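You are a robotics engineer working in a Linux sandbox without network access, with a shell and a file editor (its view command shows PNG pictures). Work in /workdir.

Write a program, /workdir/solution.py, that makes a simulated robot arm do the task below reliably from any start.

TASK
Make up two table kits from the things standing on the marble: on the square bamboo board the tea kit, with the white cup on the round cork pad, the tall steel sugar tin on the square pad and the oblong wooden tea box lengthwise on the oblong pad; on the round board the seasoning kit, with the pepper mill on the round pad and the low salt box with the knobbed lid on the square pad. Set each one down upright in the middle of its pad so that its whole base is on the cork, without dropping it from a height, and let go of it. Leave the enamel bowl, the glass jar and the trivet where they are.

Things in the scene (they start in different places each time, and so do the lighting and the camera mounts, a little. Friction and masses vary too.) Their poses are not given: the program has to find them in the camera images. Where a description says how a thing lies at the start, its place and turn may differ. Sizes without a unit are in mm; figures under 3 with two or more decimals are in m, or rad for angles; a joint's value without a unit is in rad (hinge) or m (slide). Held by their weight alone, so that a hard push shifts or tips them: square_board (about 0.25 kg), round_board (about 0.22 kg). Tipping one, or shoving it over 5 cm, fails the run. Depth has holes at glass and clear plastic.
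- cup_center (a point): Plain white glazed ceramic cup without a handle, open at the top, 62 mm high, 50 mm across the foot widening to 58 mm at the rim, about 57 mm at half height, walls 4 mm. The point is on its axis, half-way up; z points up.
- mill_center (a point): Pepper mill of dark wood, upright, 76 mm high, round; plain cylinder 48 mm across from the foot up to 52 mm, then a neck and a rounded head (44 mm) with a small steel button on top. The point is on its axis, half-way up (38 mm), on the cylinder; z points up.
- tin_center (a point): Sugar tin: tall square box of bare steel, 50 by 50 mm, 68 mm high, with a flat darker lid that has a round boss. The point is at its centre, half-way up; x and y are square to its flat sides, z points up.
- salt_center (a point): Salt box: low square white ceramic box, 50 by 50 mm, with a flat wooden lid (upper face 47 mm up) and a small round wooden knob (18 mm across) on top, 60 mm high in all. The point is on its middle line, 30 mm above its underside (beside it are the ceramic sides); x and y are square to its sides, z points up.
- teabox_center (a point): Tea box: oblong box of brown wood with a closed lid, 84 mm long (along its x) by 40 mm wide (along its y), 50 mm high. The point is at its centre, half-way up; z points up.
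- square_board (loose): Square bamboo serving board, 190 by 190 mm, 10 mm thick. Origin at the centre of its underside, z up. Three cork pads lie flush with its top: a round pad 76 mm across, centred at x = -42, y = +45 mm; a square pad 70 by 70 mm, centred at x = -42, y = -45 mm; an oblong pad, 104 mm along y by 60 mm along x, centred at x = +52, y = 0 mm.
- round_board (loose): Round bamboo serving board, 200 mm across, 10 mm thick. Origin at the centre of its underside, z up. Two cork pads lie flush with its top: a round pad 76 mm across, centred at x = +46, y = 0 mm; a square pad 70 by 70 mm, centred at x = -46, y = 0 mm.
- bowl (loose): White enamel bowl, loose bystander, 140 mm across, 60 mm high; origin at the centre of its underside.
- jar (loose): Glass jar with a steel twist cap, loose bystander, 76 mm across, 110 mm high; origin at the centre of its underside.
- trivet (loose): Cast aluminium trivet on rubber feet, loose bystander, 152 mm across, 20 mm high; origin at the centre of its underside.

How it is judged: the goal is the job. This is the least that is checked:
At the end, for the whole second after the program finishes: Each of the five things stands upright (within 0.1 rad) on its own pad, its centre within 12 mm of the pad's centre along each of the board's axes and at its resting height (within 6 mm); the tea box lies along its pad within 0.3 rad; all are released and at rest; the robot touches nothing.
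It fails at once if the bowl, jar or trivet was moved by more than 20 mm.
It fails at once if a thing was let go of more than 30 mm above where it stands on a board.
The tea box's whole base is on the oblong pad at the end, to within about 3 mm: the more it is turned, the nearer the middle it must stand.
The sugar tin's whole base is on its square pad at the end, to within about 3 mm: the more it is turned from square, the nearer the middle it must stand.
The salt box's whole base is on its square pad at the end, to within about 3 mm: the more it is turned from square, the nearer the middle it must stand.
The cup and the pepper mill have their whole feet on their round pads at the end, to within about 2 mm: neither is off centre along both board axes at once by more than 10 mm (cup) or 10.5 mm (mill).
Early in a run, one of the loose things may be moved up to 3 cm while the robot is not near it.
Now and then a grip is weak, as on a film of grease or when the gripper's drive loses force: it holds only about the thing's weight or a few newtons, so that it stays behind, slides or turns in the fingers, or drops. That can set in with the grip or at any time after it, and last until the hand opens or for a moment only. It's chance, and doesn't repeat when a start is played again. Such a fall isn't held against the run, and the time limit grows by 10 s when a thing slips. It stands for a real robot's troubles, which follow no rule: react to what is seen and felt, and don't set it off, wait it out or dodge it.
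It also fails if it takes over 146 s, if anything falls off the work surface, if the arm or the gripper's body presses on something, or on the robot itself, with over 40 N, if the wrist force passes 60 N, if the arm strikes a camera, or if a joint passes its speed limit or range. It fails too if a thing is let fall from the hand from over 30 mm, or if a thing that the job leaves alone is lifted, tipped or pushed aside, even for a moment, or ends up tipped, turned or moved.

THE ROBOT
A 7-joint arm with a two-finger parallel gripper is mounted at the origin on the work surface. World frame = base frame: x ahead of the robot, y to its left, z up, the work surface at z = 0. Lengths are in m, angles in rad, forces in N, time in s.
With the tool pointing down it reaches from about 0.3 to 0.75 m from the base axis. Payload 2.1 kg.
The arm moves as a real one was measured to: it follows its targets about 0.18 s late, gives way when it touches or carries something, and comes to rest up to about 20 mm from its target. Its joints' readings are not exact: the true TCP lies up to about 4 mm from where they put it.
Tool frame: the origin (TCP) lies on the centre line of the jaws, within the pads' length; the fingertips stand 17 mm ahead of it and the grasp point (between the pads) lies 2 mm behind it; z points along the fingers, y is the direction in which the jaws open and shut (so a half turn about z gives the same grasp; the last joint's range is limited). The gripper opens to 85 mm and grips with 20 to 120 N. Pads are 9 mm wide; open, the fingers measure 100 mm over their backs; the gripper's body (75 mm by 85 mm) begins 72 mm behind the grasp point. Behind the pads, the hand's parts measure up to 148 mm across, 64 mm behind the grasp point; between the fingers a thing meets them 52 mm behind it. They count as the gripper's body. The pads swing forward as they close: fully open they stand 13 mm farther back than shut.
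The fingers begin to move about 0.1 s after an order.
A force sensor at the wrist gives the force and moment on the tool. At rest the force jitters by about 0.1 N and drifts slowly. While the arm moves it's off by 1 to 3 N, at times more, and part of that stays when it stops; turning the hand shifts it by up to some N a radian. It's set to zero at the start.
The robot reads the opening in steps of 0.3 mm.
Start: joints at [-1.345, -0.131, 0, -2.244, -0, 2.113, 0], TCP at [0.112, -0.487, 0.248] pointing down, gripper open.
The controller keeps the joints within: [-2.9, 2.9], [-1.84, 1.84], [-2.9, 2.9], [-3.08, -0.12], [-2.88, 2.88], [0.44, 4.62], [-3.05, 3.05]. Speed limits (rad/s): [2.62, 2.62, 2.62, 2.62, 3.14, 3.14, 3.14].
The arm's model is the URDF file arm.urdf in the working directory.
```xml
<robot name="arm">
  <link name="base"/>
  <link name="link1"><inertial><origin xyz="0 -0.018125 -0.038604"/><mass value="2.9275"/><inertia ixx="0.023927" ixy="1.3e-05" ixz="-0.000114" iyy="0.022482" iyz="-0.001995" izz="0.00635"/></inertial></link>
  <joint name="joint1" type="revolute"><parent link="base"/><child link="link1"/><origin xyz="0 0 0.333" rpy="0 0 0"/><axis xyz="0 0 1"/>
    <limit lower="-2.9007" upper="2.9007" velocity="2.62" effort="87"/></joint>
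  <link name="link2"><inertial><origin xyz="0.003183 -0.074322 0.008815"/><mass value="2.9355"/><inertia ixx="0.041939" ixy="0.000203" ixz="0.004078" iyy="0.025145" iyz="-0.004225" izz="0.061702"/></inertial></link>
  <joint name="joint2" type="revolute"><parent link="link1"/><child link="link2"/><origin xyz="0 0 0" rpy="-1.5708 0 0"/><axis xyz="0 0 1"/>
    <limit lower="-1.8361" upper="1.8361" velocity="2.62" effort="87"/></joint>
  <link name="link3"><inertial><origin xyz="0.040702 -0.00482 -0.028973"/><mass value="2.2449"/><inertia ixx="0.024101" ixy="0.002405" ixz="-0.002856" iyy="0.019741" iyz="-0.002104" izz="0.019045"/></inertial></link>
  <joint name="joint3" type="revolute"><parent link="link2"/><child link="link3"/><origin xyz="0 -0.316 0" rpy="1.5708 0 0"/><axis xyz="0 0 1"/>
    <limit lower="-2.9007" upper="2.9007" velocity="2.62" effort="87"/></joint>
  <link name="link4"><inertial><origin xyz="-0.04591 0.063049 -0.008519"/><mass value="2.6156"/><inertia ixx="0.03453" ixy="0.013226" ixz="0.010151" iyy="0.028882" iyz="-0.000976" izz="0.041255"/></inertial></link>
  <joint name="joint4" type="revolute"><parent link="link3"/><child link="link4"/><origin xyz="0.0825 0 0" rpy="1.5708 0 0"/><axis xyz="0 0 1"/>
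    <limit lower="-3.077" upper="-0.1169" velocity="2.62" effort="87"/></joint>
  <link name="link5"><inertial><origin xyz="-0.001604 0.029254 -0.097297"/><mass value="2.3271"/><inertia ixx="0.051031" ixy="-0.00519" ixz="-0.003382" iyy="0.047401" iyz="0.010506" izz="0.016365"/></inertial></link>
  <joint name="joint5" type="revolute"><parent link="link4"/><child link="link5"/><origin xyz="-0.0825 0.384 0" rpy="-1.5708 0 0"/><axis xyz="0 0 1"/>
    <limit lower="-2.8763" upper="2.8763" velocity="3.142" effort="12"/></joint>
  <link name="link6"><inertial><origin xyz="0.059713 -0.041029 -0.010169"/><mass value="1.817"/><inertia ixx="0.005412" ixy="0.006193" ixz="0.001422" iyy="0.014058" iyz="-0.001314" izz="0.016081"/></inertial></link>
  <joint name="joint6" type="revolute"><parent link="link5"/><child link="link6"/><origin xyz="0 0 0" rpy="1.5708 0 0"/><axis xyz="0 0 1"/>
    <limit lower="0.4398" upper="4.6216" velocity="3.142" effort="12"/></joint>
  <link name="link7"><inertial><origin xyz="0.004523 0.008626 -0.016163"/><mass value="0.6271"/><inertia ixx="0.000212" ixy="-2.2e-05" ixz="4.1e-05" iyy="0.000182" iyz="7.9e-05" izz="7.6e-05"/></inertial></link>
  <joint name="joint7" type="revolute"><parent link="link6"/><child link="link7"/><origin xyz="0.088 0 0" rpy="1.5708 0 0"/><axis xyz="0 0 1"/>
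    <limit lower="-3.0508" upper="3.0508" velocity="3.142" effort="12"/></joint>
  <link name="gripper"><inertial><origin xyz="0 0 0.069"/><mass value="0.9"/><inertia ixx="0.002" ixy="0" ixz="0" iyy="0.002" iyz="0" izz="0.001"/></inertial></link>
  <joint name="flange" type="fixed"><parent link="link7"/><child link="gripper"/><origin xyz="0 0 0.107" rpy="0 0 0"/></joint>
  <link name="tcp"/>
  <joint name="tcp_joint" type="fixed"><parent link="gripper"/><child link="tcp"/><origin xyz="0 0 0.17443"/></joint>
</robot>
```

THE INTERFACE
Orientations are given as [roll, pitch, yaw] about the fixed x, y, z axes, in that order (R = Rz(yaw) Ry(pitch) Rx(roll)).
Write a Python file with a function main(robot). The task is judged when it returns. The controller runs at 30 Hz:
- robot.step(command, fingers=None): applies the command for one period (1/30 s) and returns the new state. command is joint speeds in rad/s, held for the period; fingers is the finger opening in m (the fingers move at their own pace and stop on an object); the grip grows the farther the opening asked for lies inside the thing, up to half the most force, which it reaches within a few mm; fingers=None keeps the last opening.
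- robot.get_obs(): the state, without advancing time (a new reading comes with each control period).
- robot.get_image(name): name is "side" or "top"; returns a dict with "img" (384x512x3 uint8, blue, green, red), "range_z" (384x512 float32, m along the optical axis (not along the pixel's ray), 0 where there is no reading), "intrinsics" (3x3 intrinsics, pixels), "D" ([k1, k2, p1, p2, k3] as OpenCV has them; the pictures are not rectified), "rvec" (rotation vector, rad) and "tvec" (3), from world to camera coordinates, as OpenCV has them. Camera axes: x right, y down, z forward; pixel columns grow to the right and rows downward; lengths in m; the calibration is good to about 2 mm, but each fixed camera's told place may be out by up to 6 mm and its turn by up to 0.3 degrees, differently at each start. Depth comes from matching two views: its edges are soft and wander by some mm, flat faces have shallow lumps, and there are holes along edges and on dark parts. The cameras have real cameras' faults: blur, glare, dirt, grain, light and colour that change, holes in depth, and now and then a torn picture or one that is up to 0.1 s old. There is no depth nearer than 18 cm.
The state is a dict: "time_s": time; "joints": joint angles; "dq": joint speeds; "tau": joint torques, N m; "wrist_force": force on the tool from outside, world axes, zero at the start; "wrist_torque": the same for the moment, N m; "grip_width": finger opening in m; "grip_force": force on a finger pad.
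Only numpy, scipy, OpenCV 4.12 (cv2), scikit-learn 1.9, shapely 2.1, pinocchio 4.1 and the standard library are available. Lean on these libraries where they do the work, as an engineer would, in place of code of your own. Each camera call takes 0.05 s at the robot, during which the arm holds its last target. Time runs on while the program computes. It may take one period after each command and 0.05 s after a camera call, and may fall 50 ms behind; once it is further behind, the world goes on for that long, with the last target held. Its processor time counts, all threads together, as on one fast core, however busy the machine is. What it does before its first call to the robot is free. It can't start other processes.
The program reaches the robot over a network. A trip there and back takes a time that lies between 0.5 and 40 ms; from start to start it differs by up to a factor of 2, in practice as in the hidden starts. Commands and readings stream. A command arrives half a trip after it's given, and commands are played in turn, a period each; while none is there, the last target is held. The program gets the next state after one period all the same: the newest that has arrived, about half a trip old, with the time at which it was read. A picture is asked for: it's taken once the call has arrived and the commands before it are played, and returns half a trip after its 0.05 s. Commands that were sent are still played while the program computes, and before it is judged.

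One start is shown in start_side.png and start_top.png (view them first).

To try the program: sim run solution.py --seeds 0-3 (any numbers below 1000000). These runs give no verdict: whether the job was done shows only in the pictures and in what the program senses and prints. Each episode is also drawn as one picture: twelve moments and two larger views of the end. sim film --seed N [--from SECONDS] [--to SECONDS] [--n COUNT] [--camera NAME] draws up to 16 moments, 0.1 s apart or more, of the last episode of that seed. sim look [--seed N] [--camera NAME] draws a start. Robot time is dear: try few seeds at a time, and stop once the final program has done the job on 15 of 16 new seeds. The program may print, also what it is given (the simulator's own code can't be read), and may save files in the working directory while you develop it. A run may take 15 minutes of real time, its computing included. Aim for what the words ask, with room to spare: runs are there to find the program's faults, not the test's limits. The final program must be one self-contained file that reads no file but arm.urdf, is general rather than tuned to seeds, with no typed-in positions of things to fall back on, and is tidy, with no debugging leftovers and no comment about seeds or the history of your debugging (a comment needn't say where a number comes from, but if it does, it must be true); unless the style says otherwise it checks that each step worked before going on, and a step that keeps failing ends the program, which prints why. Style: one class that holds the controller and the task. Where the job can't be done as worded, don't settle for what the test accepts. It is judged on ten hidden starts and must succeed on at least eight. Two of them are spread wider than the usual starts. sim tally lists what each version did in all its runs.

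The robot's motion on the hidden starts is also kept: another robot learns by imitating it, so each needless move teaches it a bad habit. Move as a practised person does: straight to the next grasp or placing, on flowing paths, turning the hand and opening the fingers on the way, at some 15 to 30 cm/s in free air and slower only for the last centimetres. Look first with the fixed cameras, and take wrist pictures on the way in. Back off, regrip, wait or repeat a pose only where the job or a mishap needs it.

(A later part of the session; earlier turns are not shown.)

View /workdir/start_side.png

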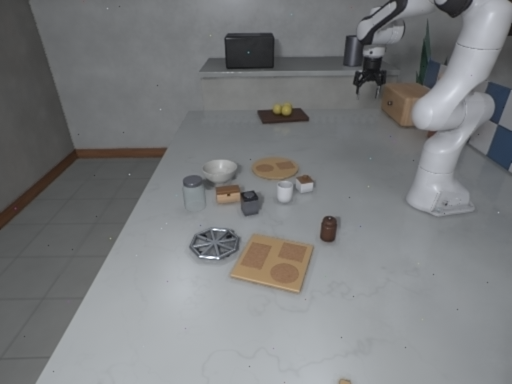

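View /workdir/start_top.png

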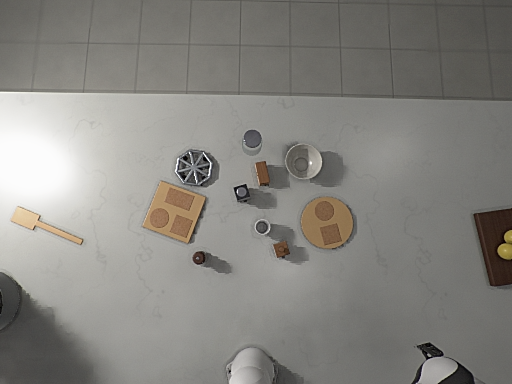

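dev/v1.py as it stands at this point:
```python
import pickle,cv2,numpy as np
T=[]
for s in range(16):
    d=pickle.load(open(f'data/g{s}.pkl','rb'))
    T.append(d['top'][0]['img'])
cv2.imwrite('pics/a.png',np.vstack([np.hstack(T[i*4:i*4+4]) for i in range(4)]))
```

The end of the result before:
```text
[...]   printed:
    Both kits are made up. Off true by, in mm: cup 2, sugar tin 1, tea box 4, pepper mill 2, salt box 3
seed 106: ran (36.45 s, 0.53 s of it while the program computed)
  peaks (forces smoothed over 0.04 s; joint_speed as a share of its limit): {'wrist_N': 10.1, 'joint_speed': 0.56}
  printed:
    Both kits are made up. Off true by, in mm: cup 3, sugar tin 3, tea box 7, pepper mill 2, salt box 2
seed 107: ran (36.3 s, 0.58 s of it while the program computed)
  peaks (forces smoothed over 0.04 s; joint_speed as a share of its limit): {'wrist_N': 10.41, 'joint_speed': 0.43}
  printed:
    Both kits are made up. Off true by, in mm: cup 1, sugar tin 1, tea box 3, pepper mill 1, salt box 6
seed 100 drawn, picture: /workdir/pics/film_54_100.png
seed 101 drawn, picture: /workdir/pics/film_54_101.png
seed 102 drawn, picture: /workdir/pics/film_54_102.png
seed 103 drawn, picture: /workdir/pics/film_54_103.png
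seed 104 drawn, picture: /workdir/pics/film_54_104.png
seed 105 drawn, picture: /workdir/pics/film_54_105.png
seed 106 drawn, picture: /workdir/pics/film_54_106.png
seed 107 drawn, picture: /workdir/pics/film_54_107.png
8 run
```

```bash
cd /workdir; sim run solution.py --seeds 108-115 | grep -v -e drawn -e printed:; python3 - <<'E'
import cv2,glob,numpy as np
T=[]
for s in range(100,116):
    a=cv2.imread(sorted(glob.glob(f'pics/film_*_{s}.png'))[-1])[675:,:600];f=a.astype('f4');f/=np.median(f[130:380,130:480].reshape(-1,3),0)
    w=((f[...,2]-f[...,0])/(f.sum(2)+.1)>.05).astype('f4');w[:,:125]=0;w[:,500:]=0;w[:130]=0;r=[]
    for _ in range(2):
        b=cv2.GaussianBlur(w,(0,0),22);y,x=np.unravel_index(b.argmax(),b.shape);w[y-50:y+50,x-50:x+50]=0
        r.append(cv2.resize(a[y-44:y+44,x-44:x+44],(245,245),interpolation=cv2.INTER_CUBIC))
    r=np.hstack(r);cv2.putText(r,str(s),(3,16),0,.6,(0,0,255),2);T.append(r)
cv2.imwrite('pics/a.png',np.vstack([np.hstack(T[i:i+4]) for i in range(0,16,4)]))
E
```

View /workdir/pics/a.png

```text
seed 108: ran (37.89 s, 0.78 s of it while the program computed)
  peaks (forces smoothed over 0.04 s; joint_speed as a share of its limit): {'wrist_N': 10.35, 'joint_speed': 0.39}
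    Both kits are made up. Off true by, in mm: cup 4, sugar tin 4, tea box 4, pepper mill 2, salt box 2
seed 109: ran (35.29 s, 0.57 s of it while the program computed)
  peaks (forces smoothed over 0.04 s; joint_speed as a share of its limit): {'wrist_N': 8.54, 'joint_speed': 0.45}
    Both kits are made up. Off true by, in mm: cup 3, sugar tin 3, tea box 1, pepper mill 3, salt box 2
seed 110: ran (32.84 s, 0.78 s of it while the program computed)
  peaks (forces smoothed over 0.04 s; joint_speed as a share of its limit): {'wrist_N': 9.66, 'joint_speed': 0.53}
    Both kits are made up. Off true by, in mm: cup 2, sugar tin 3, tea box 4, pepper mill 4, salt box 1
seed 111: ran (37.07 s, 0.53 s of it while the program computed)
  peaks (forces smoothed over 0.04 s; joint_speed as a share of its limit): {'wrist_N': 9.56, 'joint_speed': 0.56}
    Both kits are made up. Off true by, in mm: cup 4, sugar tin 4, tea box 3, pepper mill 4, salt box 4
seed 112: ran (38.51 s, 0.64 s of it while the program computed)
  peaks (forces smoothed over 0.04 s; joint_speed as a share of its limit): {'wrist_N': 8.18, 'joint_speed': 0.56}
    Both kits are made up. Off true by, in mm: cup 2, sugar tin 3, tea box 3, pepper mill 4, salt box 3
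seed 113: ran (36.59 s, 0.41 s of it while the program computed)
  peaks (forces smoothed over 0.04 s; joint_speed as a share of its limit): {'wrist_N': 11.59, 'joint_speed': 0.48}
    Both kits are made up. Off true by, in mm: cup 2, sugar tin 3, tea box 5, pepper mill 2, salt box 1
seed 114: ran (36.23 s, 0.49 s of it while the program computed)
  peaks (forces smoothed over 0.04 s; joint_speed as a share of its limit): {'wrist_N': 8.67, 'joint_speed': 0.29}
    Both kits are made up. Off true by, in mm: cup 2, sugar tin 3, tea box 2, pepper mill 3, salt box 5
seed 115: ran (34.66 s, 0.47 s of it while the program computed)
  peaks (forces smoothed over 0.04 s; joint_speed as a share of its limit): {'wrist_N': 9.3, 'joint_speed': 0.46}
    Both kits are made up. Off true by, in mm: cup 4, sugar tin 3, tea box 1, pepper mill 1, salt box 2
8 run
```

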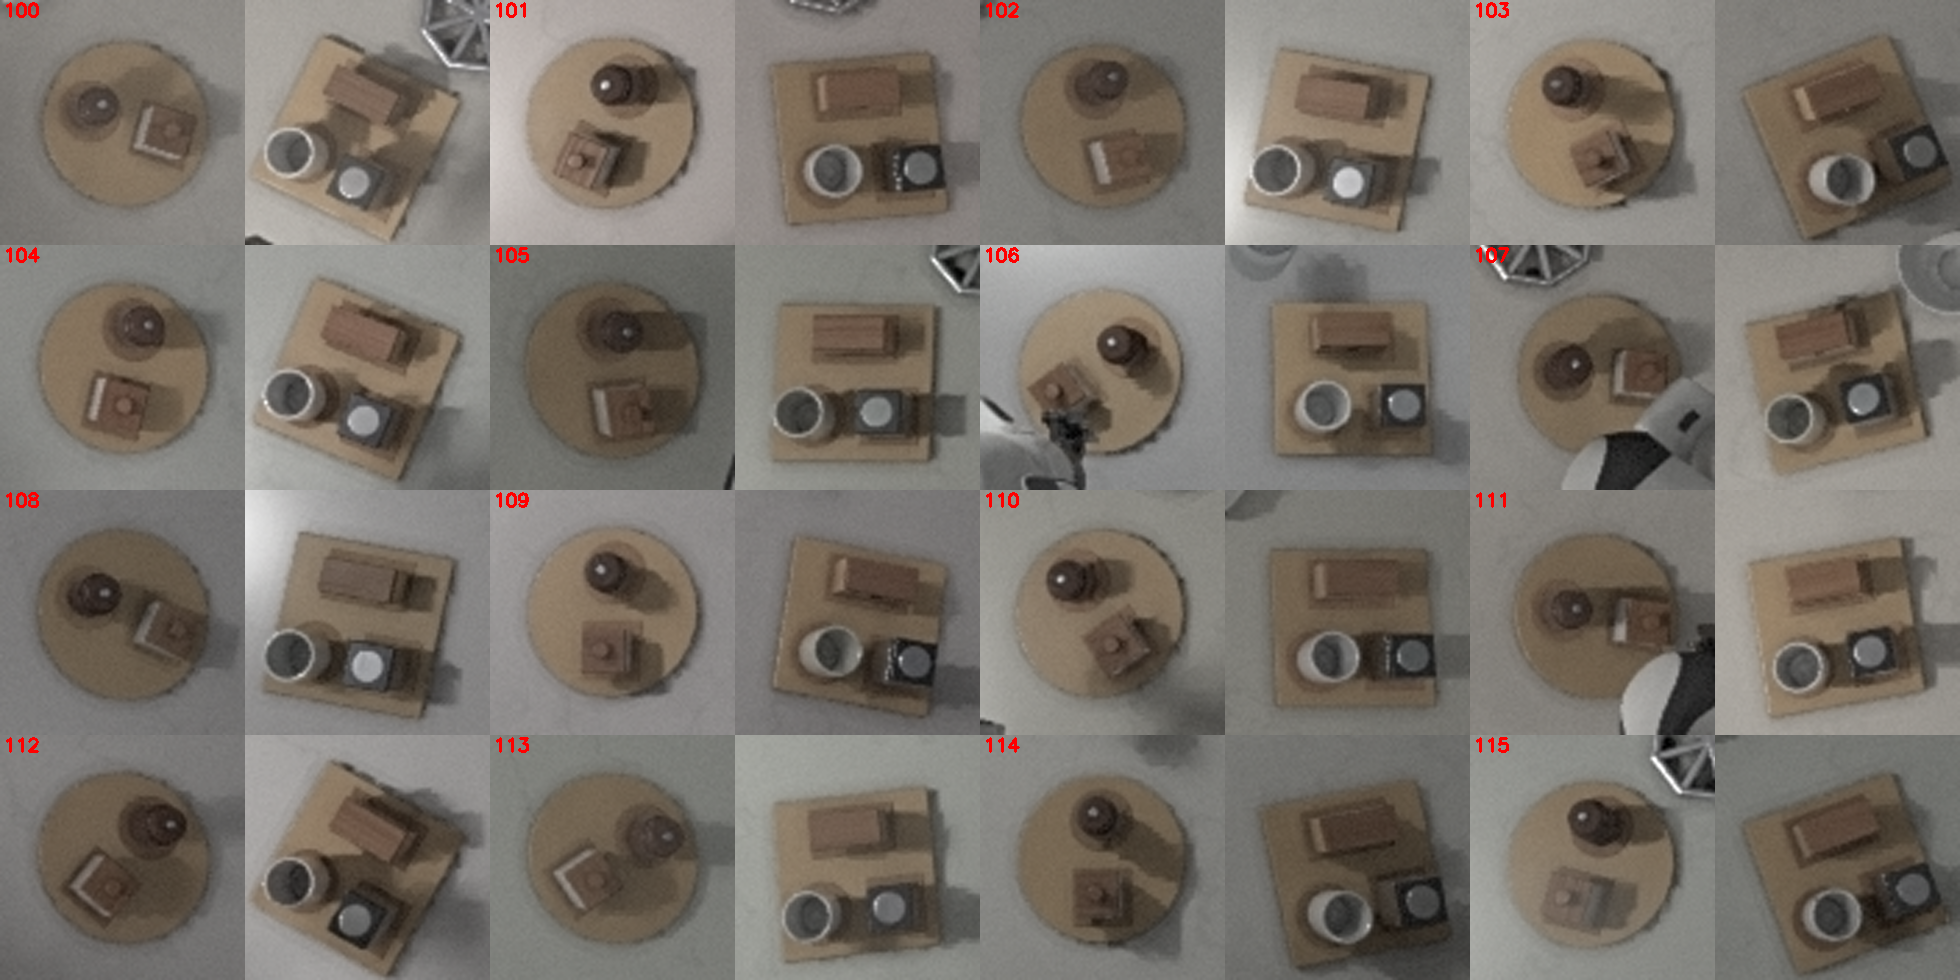

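```bash
cd /workdir; sim tally | cut -c1-260 | tail -22; grep -niE 'seed|debug|pickle|open\(' solution.py; grep -c '^class ' solution.py; rm -rf data __pycache__
```

```text
version 1, dev/grab.py: 4 runs, on seeds 0-3; peak wrist force 0 N, highest fall 0 mm, largest shift of a thing to be left alone 0 mm
version 2, dev/grab.py: 16 runs, on seeds 0-15; peak wrist force 0 N, highest fall 0 mm, largest shift of a thing to be left alone 0 mm
version 3, dev/ident.py: 3 runs, on seeds 0-2; peak wrist force 1 N, highest fall 0 mm, largest shift of a thing to be left alone 0 mm
version 4, dev/trial.py: 2 runs, on seeds 0-1; peak wrist force 20 N, highest fall 0 mm, largest shift of a thing to be left alone 0 mm
version 5, dev/trial.py: 4 runs, on seeds 2-5; peak wrist force 10 N, highest fall 0 mm, largest shift of a thing to be left alone 0 mm
version 6, dev/trial.py: 3 runs, on seeds 6-8; peak wrist force 19 N, highest fall 68 mm, largest shift of a thing to be left alone 0 mm
version 7, dev/trial.py: 4 runs, on seeds 8-11; peak wrist force 18 N, highest fall 72 mm, largest shift of a thing to be left alone 6 mm
version 8, dev/trial.py: 6 runs, on seeds 11-16; peak wrist force 12 N, highest fall 0 mm, largest shift of a thing to be left alone 0 mm
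version 9, dev/trial.py: 1 runs, on seeds 13; peak wrist force 14 N, highest fall 0 mm, largest shift of a thing to be left alone 0 mm
version 10, dev/trial.py: 3 runs, on seeds 17-19; peak wrist force 15 N, highest fall 82 mm, largest shift of a thing to be left alone 0 mm
version 11, solution.py as it stands: 16 runs, on seeds 100-115; peak wrist force 13 N, highest fall 0 mm, largest shift of a thing to be left alone 0 mm
1
```

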